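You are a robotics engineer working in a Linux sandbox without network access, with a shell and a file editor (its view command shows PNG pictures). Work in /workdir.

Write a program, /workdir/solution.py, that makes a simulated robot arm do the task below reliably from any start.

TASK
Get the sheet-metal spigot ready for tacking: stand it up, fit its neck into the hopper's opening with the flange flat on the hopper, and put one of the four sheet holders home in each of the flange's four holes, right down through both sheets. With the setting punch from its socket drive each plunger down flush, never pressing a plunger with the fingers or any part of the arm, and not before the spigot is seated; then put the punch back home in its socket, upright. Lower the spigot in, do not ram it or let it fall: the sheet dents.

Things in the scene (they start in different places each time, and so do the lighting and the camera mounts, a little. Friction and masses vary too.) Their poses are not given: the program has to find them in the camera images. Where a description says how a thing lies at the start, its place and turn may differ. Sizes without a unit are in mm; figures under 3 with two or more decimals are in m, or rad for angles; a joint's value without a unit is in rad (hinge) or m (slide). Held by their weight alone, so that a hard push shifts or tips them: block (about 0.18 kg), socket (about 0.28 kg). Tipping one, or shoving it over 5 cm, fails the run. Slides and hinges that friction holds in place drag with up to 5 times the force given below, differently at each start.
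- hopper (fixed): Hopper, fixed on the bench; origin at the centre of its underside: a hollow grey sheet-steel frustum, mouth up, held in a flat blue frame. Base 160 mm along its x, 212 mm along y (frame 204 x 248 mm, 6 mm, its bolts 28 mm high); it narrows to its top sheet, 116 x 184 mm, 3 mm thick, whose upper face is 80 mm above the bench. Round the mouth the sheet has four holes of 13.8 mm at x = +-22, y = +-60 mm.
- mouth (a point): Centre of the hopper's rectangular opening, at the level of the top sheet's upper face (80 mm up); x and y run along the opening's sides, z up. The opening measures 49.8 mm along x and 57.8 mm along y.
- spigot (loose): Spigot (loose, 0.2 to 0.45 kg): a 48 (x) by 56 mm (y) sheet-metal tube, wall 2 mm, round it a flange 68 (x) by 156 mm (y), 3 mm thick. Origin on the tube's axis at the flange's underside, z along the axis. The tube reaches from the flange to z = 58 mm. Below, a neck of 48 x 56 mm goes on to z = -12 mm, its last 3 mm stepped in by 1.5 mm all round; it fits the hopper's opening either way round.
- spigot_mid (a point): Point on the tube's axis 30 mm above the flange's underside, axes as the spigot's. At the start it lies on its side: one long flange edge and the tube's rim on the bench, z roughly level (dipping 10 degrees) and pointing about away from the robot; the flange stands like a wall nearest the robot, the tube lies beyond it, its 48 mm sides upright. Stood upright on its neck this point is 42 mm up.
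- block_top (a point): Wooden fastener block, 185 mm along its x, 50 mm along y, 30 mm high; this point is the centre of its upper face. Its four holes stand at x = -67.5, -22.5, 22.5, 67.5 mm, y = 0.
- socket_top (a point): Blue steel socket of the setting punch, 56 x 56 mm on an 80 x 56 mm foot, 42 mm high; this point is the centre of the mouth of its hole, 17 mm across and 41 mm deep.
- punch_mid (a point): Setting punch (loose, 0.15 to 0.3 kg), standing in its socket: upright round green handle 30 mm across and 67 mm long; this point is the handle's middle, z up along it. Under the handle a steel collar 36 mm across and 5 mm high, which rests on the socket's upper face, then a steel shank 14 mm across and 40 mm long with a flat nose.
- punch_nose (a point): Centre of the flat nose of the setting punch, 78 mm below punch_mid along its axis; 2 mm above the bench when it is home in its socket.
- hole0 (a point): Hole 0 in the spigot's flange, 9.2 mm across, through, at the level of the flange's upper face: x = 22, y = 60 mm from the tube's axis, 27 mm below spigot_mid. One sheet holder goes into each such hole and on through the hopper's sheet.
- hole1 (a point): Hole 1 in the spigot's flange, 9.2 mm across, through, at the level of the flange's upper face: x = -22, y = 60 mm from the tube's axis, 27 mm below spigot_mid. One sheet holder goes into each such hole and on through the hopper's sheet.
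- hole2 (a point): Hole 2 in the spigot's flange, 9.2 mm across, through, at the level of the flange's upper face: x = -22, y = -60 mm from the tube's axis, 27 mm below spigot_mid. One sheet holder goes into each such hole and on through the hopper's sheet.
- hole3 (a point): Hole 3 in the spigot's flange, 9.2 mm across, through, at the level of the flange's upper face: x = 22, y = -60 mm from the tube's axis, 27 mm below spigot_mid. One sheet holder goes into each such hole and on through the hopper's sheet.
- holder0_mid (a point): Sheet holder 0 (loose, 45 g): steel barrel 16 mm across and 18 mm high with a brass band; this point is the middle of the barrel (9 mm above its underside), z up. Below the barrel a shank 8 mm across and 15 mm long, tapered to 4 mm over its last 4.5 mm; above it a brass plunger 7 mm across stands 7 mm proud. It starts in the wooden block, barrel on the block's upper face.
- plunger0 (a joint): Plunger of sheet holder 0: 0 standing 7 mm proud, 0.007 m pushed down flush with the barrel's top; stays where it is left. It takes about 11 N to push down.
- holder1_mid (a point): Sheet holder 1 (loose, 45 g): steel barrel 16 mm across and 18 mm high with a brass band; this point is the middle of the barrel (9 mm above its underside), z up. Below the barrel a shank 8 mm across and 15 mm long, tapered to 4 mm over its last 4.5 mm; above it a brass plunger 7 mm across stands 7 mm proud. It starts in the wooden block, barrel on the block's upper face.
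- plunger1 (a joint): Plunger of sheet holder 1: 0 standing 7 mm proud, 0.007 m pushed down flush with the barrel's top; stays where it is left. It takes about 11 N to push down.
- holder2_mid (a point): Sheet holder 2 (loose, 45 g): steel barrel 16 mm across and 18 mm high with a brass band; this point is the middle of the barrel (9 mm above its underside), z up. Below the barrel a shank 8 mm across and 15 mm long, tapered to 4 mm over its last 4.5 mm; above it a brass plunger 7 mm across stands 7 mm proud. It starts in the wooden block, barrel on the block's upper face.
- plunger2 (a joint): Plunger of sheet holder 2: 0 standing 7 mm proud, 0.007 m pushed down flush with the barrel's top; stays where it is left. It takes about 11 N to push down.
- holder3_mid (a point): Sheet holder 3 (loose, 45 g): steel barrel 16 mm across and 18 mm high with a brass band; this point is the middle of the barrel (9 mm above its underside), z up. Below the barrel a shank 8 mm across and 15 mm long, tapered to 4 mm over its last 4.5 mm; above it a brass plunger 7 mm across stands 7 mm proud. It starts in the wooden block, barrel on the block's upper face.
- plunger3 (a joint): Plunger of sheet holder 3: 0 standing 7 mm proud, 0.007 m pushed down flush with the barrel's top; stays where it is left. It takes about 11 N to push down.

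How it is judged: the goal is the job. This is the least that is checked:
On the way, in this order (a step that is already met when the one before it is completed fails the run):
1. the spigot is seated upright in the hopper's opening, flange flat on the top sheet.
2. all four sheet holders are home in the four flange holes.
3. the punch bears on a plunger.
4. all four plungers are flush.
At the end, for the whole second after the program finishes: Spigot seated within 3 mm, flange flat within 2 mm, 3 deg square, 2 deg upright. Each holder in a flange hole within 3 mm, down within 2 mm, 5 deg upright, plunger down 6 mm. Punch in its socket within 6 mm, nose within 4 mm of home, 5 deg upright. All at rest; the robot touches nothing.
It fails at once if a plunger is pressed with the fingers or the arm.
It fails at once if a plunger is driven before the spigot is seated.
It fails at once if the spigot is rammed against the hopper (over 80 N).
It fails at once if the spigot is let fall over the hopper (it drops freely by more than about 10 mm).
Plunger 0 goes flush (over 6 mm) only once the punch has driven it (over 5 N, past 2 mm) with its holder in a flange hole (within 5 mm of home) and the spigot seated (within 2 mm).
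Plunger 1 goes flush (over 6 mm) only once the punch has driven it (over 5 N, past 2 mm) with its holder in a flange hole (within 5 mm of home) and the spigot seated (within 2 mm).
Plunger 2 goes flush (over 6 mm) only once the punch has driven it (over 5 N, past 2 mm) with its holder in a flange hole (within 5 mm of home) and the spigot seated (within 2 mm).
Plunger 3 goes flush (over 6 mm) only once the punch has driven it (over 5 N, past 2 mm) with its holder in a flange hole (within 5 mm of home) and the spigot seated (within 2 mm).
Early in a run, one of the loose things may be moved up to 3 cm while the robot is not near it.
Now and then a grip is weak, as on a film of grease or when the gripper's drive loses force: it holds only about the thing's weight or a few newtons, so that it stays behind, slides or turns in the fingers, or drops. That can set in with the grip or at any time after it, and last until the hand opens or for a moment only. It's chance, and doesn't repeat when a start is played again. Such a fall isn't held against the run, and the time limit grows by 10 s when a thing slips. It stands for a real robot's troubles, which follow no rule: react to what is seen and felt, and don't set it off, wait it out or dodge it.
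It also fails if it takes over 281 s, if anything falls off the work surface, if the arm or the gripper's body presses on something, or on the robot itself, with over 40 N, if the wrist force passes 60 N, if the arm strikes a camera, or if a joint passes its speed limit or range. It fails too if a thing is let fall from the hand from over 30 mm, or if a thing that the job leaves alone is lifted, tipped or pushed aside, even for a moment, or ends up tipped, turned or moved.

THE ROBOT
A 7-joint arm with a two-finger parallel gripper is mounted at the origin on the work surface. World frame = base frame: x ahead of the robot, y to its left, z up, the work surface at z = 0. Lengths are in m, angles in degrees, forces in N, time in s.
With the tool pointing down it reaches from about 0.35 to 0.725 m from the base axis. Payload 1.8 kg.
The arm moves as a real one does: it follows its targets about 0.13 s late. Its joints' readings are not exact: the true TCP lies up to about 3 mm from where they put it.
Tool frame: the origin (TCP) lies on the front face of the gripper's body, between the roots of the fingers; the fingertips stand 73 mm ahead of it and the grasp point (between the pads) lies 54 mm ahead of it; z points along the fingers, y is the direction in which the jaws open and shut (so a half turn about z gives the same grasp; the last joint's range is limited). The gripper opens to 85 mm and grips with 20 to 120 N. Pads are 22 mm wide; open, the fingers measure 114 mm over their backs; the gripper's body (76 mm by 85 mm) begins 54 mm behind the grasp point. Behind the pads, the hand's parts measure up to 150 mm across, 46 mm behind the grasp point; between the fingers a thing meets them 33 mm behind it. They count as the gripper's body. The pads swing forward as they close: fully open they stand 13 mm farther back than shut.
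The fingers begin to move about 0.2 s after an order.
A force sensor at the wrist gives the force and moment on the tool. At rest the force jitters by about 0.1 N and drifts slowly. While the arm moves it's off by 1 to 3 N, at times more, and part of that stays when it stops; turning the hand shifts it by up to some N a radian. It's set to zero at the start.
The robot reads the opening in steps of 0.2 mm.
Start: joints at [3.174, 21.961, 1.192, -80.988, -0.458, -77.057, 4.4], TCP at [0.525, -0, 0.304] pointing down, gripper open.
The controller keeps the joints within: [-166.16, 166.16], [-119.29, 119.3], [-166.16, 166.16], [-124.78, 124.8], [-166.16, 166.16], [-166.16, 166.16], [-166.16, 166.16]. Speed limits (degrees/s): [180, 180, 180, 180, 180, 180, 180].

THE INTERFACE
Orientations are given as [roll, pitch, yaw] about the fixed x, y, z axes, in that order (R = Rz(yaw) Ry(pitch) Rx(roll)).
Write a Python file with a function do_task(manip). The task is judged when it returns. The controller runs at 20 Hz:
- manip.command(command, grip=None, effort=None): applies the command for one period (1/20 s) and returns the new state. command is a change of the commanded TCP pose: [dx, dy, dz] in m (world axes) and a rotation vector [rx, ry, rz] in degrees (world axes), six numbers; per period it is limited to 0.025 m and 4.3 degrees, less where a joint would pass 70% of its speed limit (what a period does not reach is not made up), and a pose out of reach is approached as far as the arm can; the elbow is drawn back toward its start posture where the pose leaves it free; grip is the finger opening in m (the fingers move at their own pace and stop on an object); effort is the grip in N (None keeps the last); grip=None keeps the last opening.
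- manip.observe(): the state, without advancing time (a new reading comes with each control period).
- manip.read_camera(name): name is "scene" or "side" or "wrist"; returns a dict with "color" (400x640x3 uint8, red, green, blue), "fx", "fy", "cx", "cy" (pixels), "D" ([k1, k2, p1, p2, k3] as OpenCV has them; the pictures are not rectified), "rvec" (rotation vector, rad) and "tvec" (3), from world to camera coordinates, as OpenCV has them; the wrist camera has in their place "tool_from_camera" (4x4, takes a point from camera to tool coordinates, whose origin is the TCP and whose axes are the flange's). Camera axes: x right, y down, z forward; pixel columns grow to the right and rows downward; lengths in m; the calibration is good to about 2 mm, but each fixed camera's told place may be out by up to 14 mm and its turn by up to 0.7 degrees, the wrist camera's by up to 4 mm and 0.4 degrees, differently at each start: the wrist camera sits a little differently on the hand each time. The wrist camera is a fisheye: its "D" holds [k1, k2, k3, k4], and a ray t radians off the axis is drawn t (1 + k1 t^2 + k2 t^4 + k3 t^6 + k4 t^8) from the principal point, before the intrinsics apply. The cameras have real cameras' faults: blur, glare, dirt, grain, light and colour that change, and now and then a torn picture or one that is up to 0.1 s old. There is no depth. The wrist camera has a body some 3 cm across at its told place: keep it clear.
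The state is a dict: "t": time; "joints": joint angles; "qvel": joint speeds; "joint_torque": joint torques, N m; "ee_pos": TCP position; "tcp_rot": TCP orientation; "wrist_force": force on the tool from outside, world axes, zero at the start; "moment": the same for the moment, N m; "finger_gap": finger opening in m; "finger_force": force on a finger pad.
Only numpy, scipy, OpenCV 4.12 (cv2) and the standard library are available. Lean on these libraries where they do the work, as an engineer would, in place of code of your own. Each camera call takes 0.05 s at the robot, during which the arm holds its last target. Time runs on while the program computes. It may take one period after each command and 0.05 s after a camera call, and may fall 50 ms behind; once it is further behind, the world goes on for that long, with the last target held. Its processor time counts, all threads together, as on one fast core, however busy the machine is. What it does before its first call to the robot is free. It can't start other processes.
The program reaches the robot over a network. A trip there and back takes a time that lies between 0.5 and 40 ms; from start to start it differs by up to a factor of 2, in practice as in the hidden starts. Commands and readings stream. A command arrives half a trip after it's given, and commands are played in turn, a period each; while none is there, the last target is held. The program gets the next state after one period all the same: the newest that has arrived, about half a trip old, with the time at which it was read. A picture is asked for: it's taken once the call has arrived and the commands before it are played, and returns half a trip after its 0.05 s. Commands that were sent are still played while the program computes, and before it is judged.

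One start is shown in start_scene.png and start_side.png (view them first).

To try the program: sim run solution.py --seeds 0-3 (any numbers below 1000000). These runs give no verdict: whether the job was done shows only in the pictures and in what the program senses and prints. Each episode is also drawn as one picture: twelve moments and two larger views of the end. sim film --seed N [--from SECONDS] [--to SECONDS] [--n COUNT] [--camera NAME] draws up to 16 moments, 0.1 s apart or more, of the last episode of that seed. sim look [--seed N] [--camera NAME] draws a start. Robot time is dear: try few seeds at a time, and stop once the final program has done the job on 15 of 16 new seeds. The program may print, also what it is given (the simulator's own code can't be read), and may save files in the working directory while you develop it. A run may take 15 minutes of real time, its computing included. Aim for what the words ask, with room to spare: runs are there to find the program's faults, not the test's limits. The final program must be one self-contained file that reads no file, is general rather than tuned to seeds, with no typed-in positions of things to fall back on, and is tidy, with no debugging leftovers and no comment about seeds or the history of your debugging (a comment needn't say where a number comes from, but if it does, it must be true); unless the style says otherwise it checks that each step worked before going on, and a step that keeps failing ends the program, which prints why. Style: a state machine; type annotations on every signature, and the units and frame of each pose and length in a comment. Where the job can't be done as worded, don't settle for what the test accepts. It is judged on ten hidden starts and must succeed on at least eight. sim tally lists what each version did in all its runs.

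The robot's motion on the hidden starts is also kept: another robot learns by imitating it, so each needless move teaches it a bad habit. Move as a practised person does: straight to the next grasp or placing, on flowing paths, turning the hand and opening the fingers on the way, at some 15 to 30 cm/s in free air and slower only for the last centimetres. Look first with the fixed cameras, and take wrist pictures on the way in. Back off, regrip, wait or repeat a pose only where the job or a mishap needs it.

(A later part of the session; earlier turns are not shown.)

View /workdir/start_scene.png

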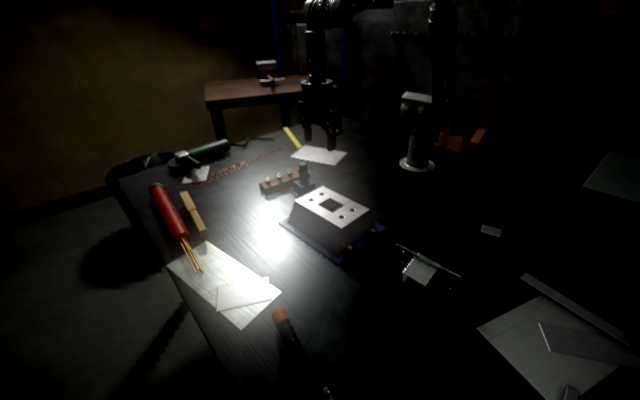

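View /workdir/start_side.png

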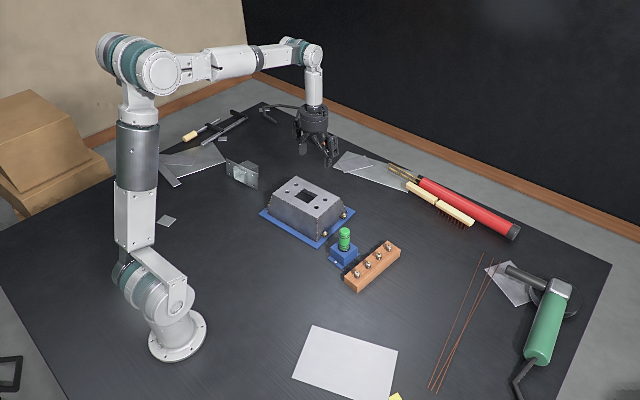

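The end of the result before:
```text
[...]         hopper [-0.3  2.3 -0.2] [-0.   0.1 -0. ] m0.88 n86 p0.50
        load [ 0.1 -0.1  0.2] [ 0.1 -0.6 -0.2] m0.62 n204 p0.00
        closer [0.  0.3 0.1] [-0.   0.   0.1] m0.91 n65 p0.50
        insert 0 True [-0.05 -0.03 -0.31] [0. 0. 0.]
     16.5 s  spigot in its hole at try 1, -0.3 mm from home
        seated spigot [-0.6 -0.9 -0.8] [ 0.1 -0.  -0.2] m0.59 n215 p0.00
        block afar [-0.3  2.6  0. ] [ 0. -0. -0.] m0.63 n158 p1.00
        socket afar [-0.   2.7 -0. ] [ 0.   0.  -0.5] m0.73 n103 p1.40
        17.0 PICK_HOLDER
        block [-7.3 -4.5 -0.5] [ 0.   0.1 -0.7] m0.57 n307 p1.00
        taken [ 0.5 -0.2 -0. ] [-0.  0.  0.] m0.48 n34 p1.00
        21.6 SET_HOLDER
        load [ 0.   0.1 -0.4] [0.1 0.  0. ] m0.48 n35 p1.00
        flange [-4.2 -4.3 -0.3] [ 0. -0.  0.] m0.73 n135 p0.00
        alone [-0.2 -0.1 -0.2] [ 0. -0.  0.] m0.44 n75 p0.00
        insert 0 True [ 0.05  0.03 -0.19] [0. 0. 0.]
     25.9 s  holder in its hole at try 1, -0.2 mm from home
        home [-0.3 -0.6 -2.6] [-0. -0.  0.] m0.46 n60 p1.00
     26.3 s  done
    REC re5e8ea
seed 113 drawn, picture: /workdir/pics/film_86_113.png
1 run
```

```bash
cd /workdir; cp pics/part_2_113.png dev/fail113.png; sim film --seed 113 --from 23.8 --to 26 --n 12 --camera wrist; cat dev/show.py; ls dev/data | head -80
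```

```text
picture: /workdir/pics/part_3_113.png
import sys,pickle; sys.path.insert(0,'/workdir/dev')
from lib import *; from viz import *
def mk(d):
    s=Shape(1); s.__dict__.update(d); return s
def tool(s): return pose(s['ee_pos'],Rotation.from_euler('xyz',s['tcp_rot'],degrees=True).as_matrix())
def load(seed): return pickle.load(open(f'/workdir/dev/data/run_{seed}.pkl','rb'))
def view_of(o,i,cam=None):
    n,d,s0,s=o['shots'][i]
    if cam is None: cam=tool(s)@d['tool_from_camera'] if n=='wrist' else np.linalg.inv(pose(d['tvec'],turn(d['rvec'])))
    return Lens(d).view(d['color'],cam)
if __name__=='__main__':
    o=load(sys.argv[1]); t0=float(sys.argv[2]) if len(sys.argv)>2 else 0; t1=float(sys.argv[3]) if len(sys.argv)>3 else 999
    I=[]
    for i,(n,d,s0,s) in enumerate(o['shots']):
        if not t0<=s['t']<=t1 or (n!='wrist' and t0==0): continue
        F=[f for f in o['fits'] if f[0]==i]
        v=view_of(o,i,F[0][1] if F else None)
        if F: v.blockers=[(mk(a),b) for a,b in F[0][2]]
        im=draw(v,[(mk(f[3]),f[5]) for f in F],1,gamma=.8)
        im=im[30:470,120:720].copy() if n=='wrist' else cv2.resize(im,(600,440))
        cv2.putText(im,'%d t%.1f '%(i,s['t'])+' '.join('%.2f'%f[6] for f in F[:6]),(5,20),0,.6,(0,255,0),2);I.append(im)
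    cols=4 if len(I)>9 else 3
    sheet(I,cols)
probe0.pkl
probe2.pkl
run_0.pkl
run_0a.pkl
run_1.pkl
run_10.pkl
run_104.pkl
run_105.pkl
run_106.pkl
run_11.pkl
run_113.pkl
run_12.pkl
run_13.pkl
run_2.pkl
run_3.pkl
run_4.pkl
run_5.pkl
run_5a.pkl
run_5b.pkl
run_7.pkl
run_8.pkl
run_9.pkl
run_9a.pkl
start_0.pkl
start_1.pkl
start_10.pkl
start_11.pkl
start_12.pkl
start_13.pkl
start_14.pkl
start_15.pkl
start_16.pkl
start_17.pkl
start_18.pkl
start_19.pkl
start_2.pkl
start_3.pkl
start_4.pkl
start_5.pkl
start_6.pkl
start_7.pkl
start_8.pkl
start_9.pkl
```

```bash
cd /workdir; python3 - <<'P'
import cv2,numpy as np
a=cv2.imread('dev/fail113.png');b=cv2.imread('pics/part_3_113.png')
def c(im,k): 
    t=im[225*(k//4):225*(k//4+1),300*(k%4):300*(k%4+1)]; return cv2.resize(t[50:190,80:240],None,fx=4,fy=4,interpolation=cv2.INTER_CUBIC)
cv2.imwrite('m.png',np.vstack([np.hstack([c(a,4),c(a,5),c(a,11)]),np.hstack([c(b,5),c(b,7),c(b,8)])]))
P
cd dev; cat > t18.py <<'P'
from show import *
np.set_printoptions(suppress=True,precision=1,linewidth=200)
rng=np.random.default_rng(0)
for sd in sys.argv[1:]:
    o=load(sd)
    for f in o['fits']:
        sh=mk(f[3])
        if len(sh.points)==len(ASSEMBLY.points):
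            v=view_of(o,f[0],f[1]);v.blockers=[(mk(a),b) for a,b in f[2]]
            R=[]
            for k in range(12):
                g=shifted(f[4],(*rng.normal(0,1.5e-3,2),0))@pose(rotation=about_z(rng.normal(0,.3)*DEG))
                r=locate(v,ASSEMBLY,g,7*MM,0); R.append((norm((r.frame-f[5])[:2,3])/MM,r.match))
            R=np.array(R);print(sd,((f[5]-f[4])[:2,3]/MM),'%.2f'%f[6],'bad',[(round(a,1),round(b,2)) for a,b in R.tolist() if a>1.2])
P
python3 t18.py 113 106 1 2 3 4 9
```

View /workdir/m.png

```text
113 [-4.2 -4.3] 0.73 bad []
106 [-1.8 -1.2] 0.64 bad []
106 [2.  0.7] 0.60 bad []
106 [-2.   0.4] 0.59 bad []
106 [-0.2 -0.4] 0.51 bad []
1 [0.8 1.8] 0.71 bad []
1 [0.7 0.9] 0.69 bad []
1 [ 0.1 -0.2] 0.68 bad []
1 [0.2 0.4] 0.53 bad []
2 [2.5 1.7] 0.74 bad []
2 [ 0.1 -0.1] 0.67 bad []
2 [-0.2 -0. ] 0.55 bad []
2 [-0.6  0.4] 0.51 bad []
3 [-0.8 -0.8] 0.78 bad []
3 [-0.2 -0.5] 0.63 bad []
3 [ 0.6 -0.8] 0.58 bad []
3 [-0.6  0.6] 0.58 bad []
4 [-1.6 -1.4] 0.71 bad []
4 [-1.2 -2.6] 0.53 bad []
4 [0.8 1. ] 0.59 bad []
4 [ 0.1 -0. ] 0.57 bad []
```

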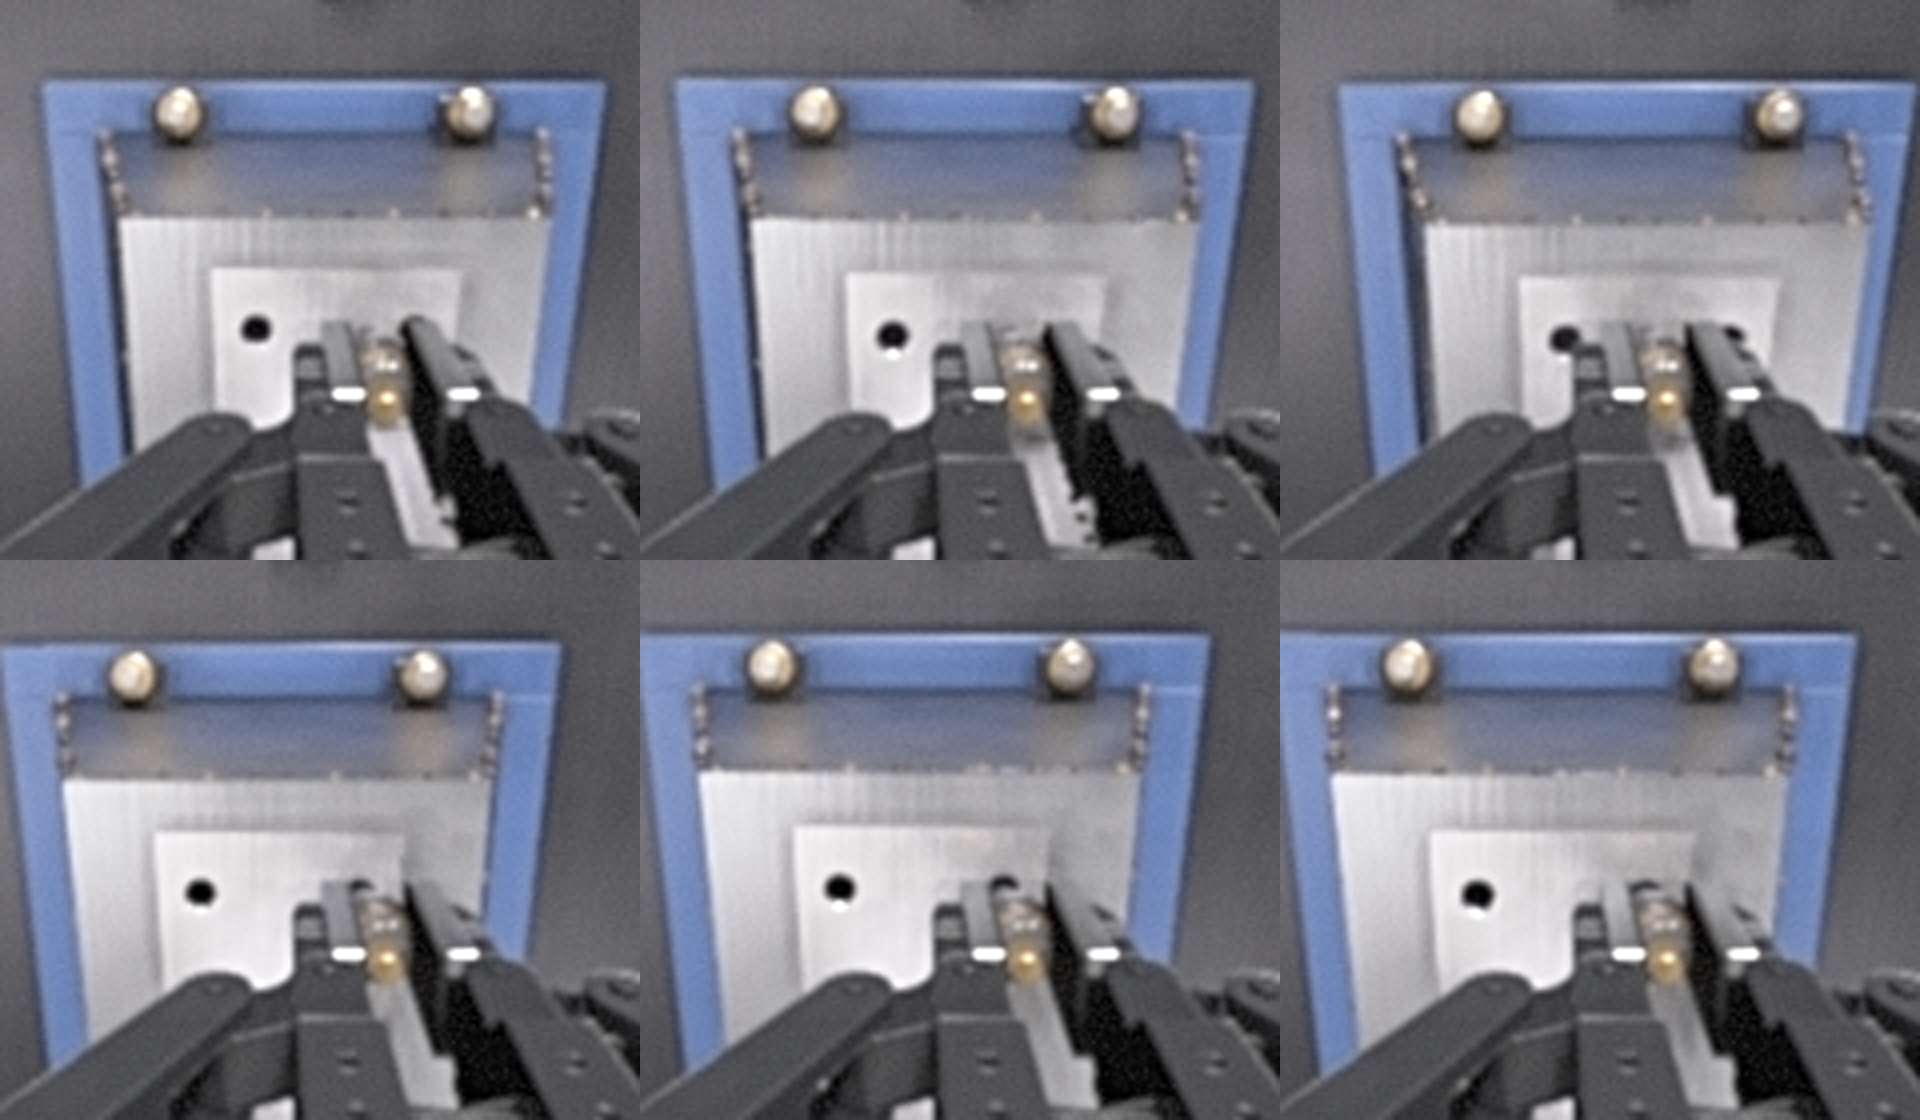

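```bash
cd /workdir/dev; sed -n 352,435p part1.py; cat > t19.py <<'P'
from show import *
import glob
R=[]
def tear(im):
    g=im.astype(np.float32).mean(2)
    d=np.abs(np.diff(g,axis=0)).mean(1)
    e=d[1:-1]-np.maximum(d[:-2],d[2:])
    r=int(e.argmax()); return e[r]/np.median(d),r+2,e[r]
for p in sorted(glob.glob('data/run_*.pkl')):
    o=pickle.load(open(p,'rb'))
    for i,(n,d,s0,s) in enumerate(o['shots']):
        R.append((*tear(d['color']),n,p[9:-4],i,d['color']))
R.sort(key=lambda r:-r[0]);print(len(R))
for r in R[:40]: print('%.2f %d %.1f'%r[:3],r[3:6])
I=[]
for r in R[:12]:
    im=r[6][...,::-1].copy();cv2.line(im,(0,r[1]),(20,r[1]),(0,0,255),1);I.append(im)
cv2.imwrite('/workdir/m.png',np.vstack([np.hstack(I[i:i+3]) for i in range(0,12,3)]))
P
python3 t19.py
```

View /workdir/m.png

```text
             ((16, half + 6, half + 15, -20), (16, half + 6, half + 14, 4)),
             ((36, half * 0.4 + 3, half * 0.6 + 52, -50), (26, half + 1, half + 34, -19)))
    for side in (-1, 1):
        for sections in parts:
            shape.solid(*(corners_of(width, outer - inner, z - back) + (0, side * (inner + outer) / 2, 0)
                          for width, inner, outer, z in sections))
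    return shape


# ---------------------------------------------------------------- pictures

Placed = tuple[Shape, Array]     # a shape and its pose in the world


class View:
    """A rectified picture and the camera it was taken with."""

    def __init__(self, image: Array, valid: Array, matrix: Array, camera: Array) -> None:
        self.image = cv2.GaussianBlur(image.astype(np.float32), (0, 0), 0.7)
        self.white = max(float(self.image.max()), 180.0)    # grey level at which the picture burns out
        self.valid = valid                  # pixels that hold picture
        self.matrix = matrix                # pinhole intrinsics, px
        self.camera = camera                # camera in the world, m
        self.blockers: list[Placed] = []    # what is known to stand in the way
        self._edges: Optional[Array] = None
        self._colours: dict[str, Array] = {}
        self._filtered: dict[str, View] = {}

    def projection(self) -> Array:
        """3x4 matrix from world points (m) to homogeneous pixels."""
        return self.matrix @ np.linalg.inv(self.camera)[:3]

    def pixels(self, points: Array) -> Array:
        """Pixels of world points (m)."""
        projection = self.projection()
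        image = points @ projection[:, :3].T + projection[:, 3]
        return image[..., :2] / np.maximum(image[..., 2:], 1e-3)

    def shows(self, points: Array) -> Array:
        """Which world points (m) lie in the picture, clear of the blockers."""
        column, row = np.rint(self.pixels(points)).T
        height, width = self.valid.shape
        shows = self.valid[np.clip(row, 0, height - 1).astype(int), np.clip(column, 0, width - 1).astype(int)]
        for shape, frame in self.blockers:
            inverse = np.linalg.inv(frame)
            shows &= ~shape.hides(apply(inverse, self.camera[:3, 3]), apply(inverse, points))
        return shows

    def outline(self, shape: Shape, frame: Array, clip: bool = True) -> tuple[Array, Array]:
        """Edge points (m, the shape's frame) of a shape at a world pose, and their normals in the picture."""
        points, tangents = shape.outline(apply(np.linalg.inv(frame), self.camera[:3, 3]))
        if clip:
            shows = self.shows(apply(frame, points))
            points, tangents = points[shows], tangents[shows]
        along = self.pixels(apply(frame, points + tangents * MM)) - self.pixels(apply(frame, points))
        along /= np.linalg.norm(along, axis=1, keepdims=True) + 1e-9
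        # Edges that fall on one another in the picture count once.
        cells = np.c_[np.floor(self.pixels(apply(frame, points)) / 2.5), np.rint(np.abs(along[:, :1]))] @ (1, 1e4, 1e8)
        single = np.sort(np.unique(cells, return_index=True)[1])
        return points[single], np.c_[-along[single, 1], along[single, 0]]

    def edges(self) -> Array:
        """Thin edges as two channels: strength (0 to 1) times cosine and sine of twice the normal's angle."""
        if self._edges is None:
            smooth = cv2.GaussianBlur(self.image, (0, 0), 0.7)
            dx, dy = cv2.Sobel(smooth, cv2.CV_32F, 1, 0), cv2.Sobel(smooth, cv2.CV_32F, 0, 1)
            mean = np.full((1, 3), 1 / 3, np.float32)
            xx, yy, xy = (cv2.transform(term, mean) for term in (dx * dx, dy * dy, dx * dy))
            size = cv2.sqrt(xx + yy)
            thin = cv2.Canny((8 * dx).astype(np.int16), (8 * dy).astype(np.int16), 8, 8, L2gradient=True) > 0
            floor = 3.5 * float(np.median(size[::4, ::4][self.valid[::4, ::4]])) + 2
            weight = (thin & self.valid) / (size * size + floor * floor)
            self._edges = cv2.merge([(xx - yy) * weight, 2 * xy * weight]).astype(np.float32)
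        return self._edges

    def excess(self, colour: str) -> Array:
        """By how many grey levels each pixel leans toward a colour, the light's tint taken out."""
        sample = self.image[::6, ::6][self.valid[::6, ::6]] + 4
        tint = np.median(sample / sample.mean(axis=1, keepdims=True), axis=0)
        # A channel that is burnt out shows no tint, and may be brighter than it seems.
        red, green, blue = (channel / (1 + float(part - 1) * np.clip((self.white - channel) / 40, 0, 1))
                            for channel, part in zip(cv2.split(self.image), tint))
        if colour == "blue":
            return np.minimum(blue - red, 3 * (blue - green + 3 * np.maximum(blue - self.white + 6, 0)))
705
17.36 201 33.3 ('wrist', '10', 5)
16.72 190 35.0 ('wrist', '4', 5)
12.48 187 33.0 ('wrist', '105', 5)
10.15 179 17.6 ('wrist', '104', 8)
9.08 195 21.6 ('wrist', '3', 5)
8.57 180 19.8 ('wrist', '7', 7)
7.70 170 20.0 ('wrist', '105', 6)
7.68 181 25.0 ('wrist', '11', 6)
7.56 173 17.9 ('wrist', '3', 6)
7.41 190 17.9 ('wrist', '10', 4)
7.01 171 9.3 ('wrist', '4', 6)
6.63 201 22.8 ('wrist', '11', 5)
6.50 176 14.0 ('wrist', '10', 6)
6.13 193 8.2 ('wrist', '3', 21)
6.13 172 11.2 ('wrist', '3', 34)
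6.00 248 11.9 ('wrist', '106', 2)
5.95 248 7.8 ('wrist', '2', 22)
5.76 197 9.6 ('wrist', '104', 7)
5.41 187 10.1 ('wrist', '4', 3)
5.24 136 7.1 ('wrist', '2', 2)
5.20 240 10.0 ('wrist', '5b', 32)
5.19 193 22.1 ('wrist', '0', 4)
5.19 193 22.1 ('wrist', '0a', 4)
5.10 134 6.5 ('wrist', '8', 20)
4.99 245 11.1 ('wrist', '13', 8)
4.89 247 10.2 ('wrist', '104', 4)
4.89 251 8.0 ('wrist', '10', 2)
4.86 151 10.8 ('wrist', '7', 6)
4.85 34 6.5 ('wrist', '2', 21)
4.80 149 10.1 ('wrist', '106', 32)
4.63 201 19.4 ('wrist', '0', 5)
4.63 201 19.4 ('wrist', '0a', 5)
4.55 191 6.6 ('wrist', '5a', 26)
4.32 158 10.5 ('wrist', '106', 33)
4.25 245 6.3 ('wrist', '7', 23)
4.00 151 17.4 ('wrist', '0', 8)
4.00 151 17.4 ('wrist', '0a', 8)
3.91 194 7.3 ('wrist', '4', 23)
3.87 198 5.8 ('wrist', '3', 25)
3.85 120 4.7 ('wrist', '8', 12)
```

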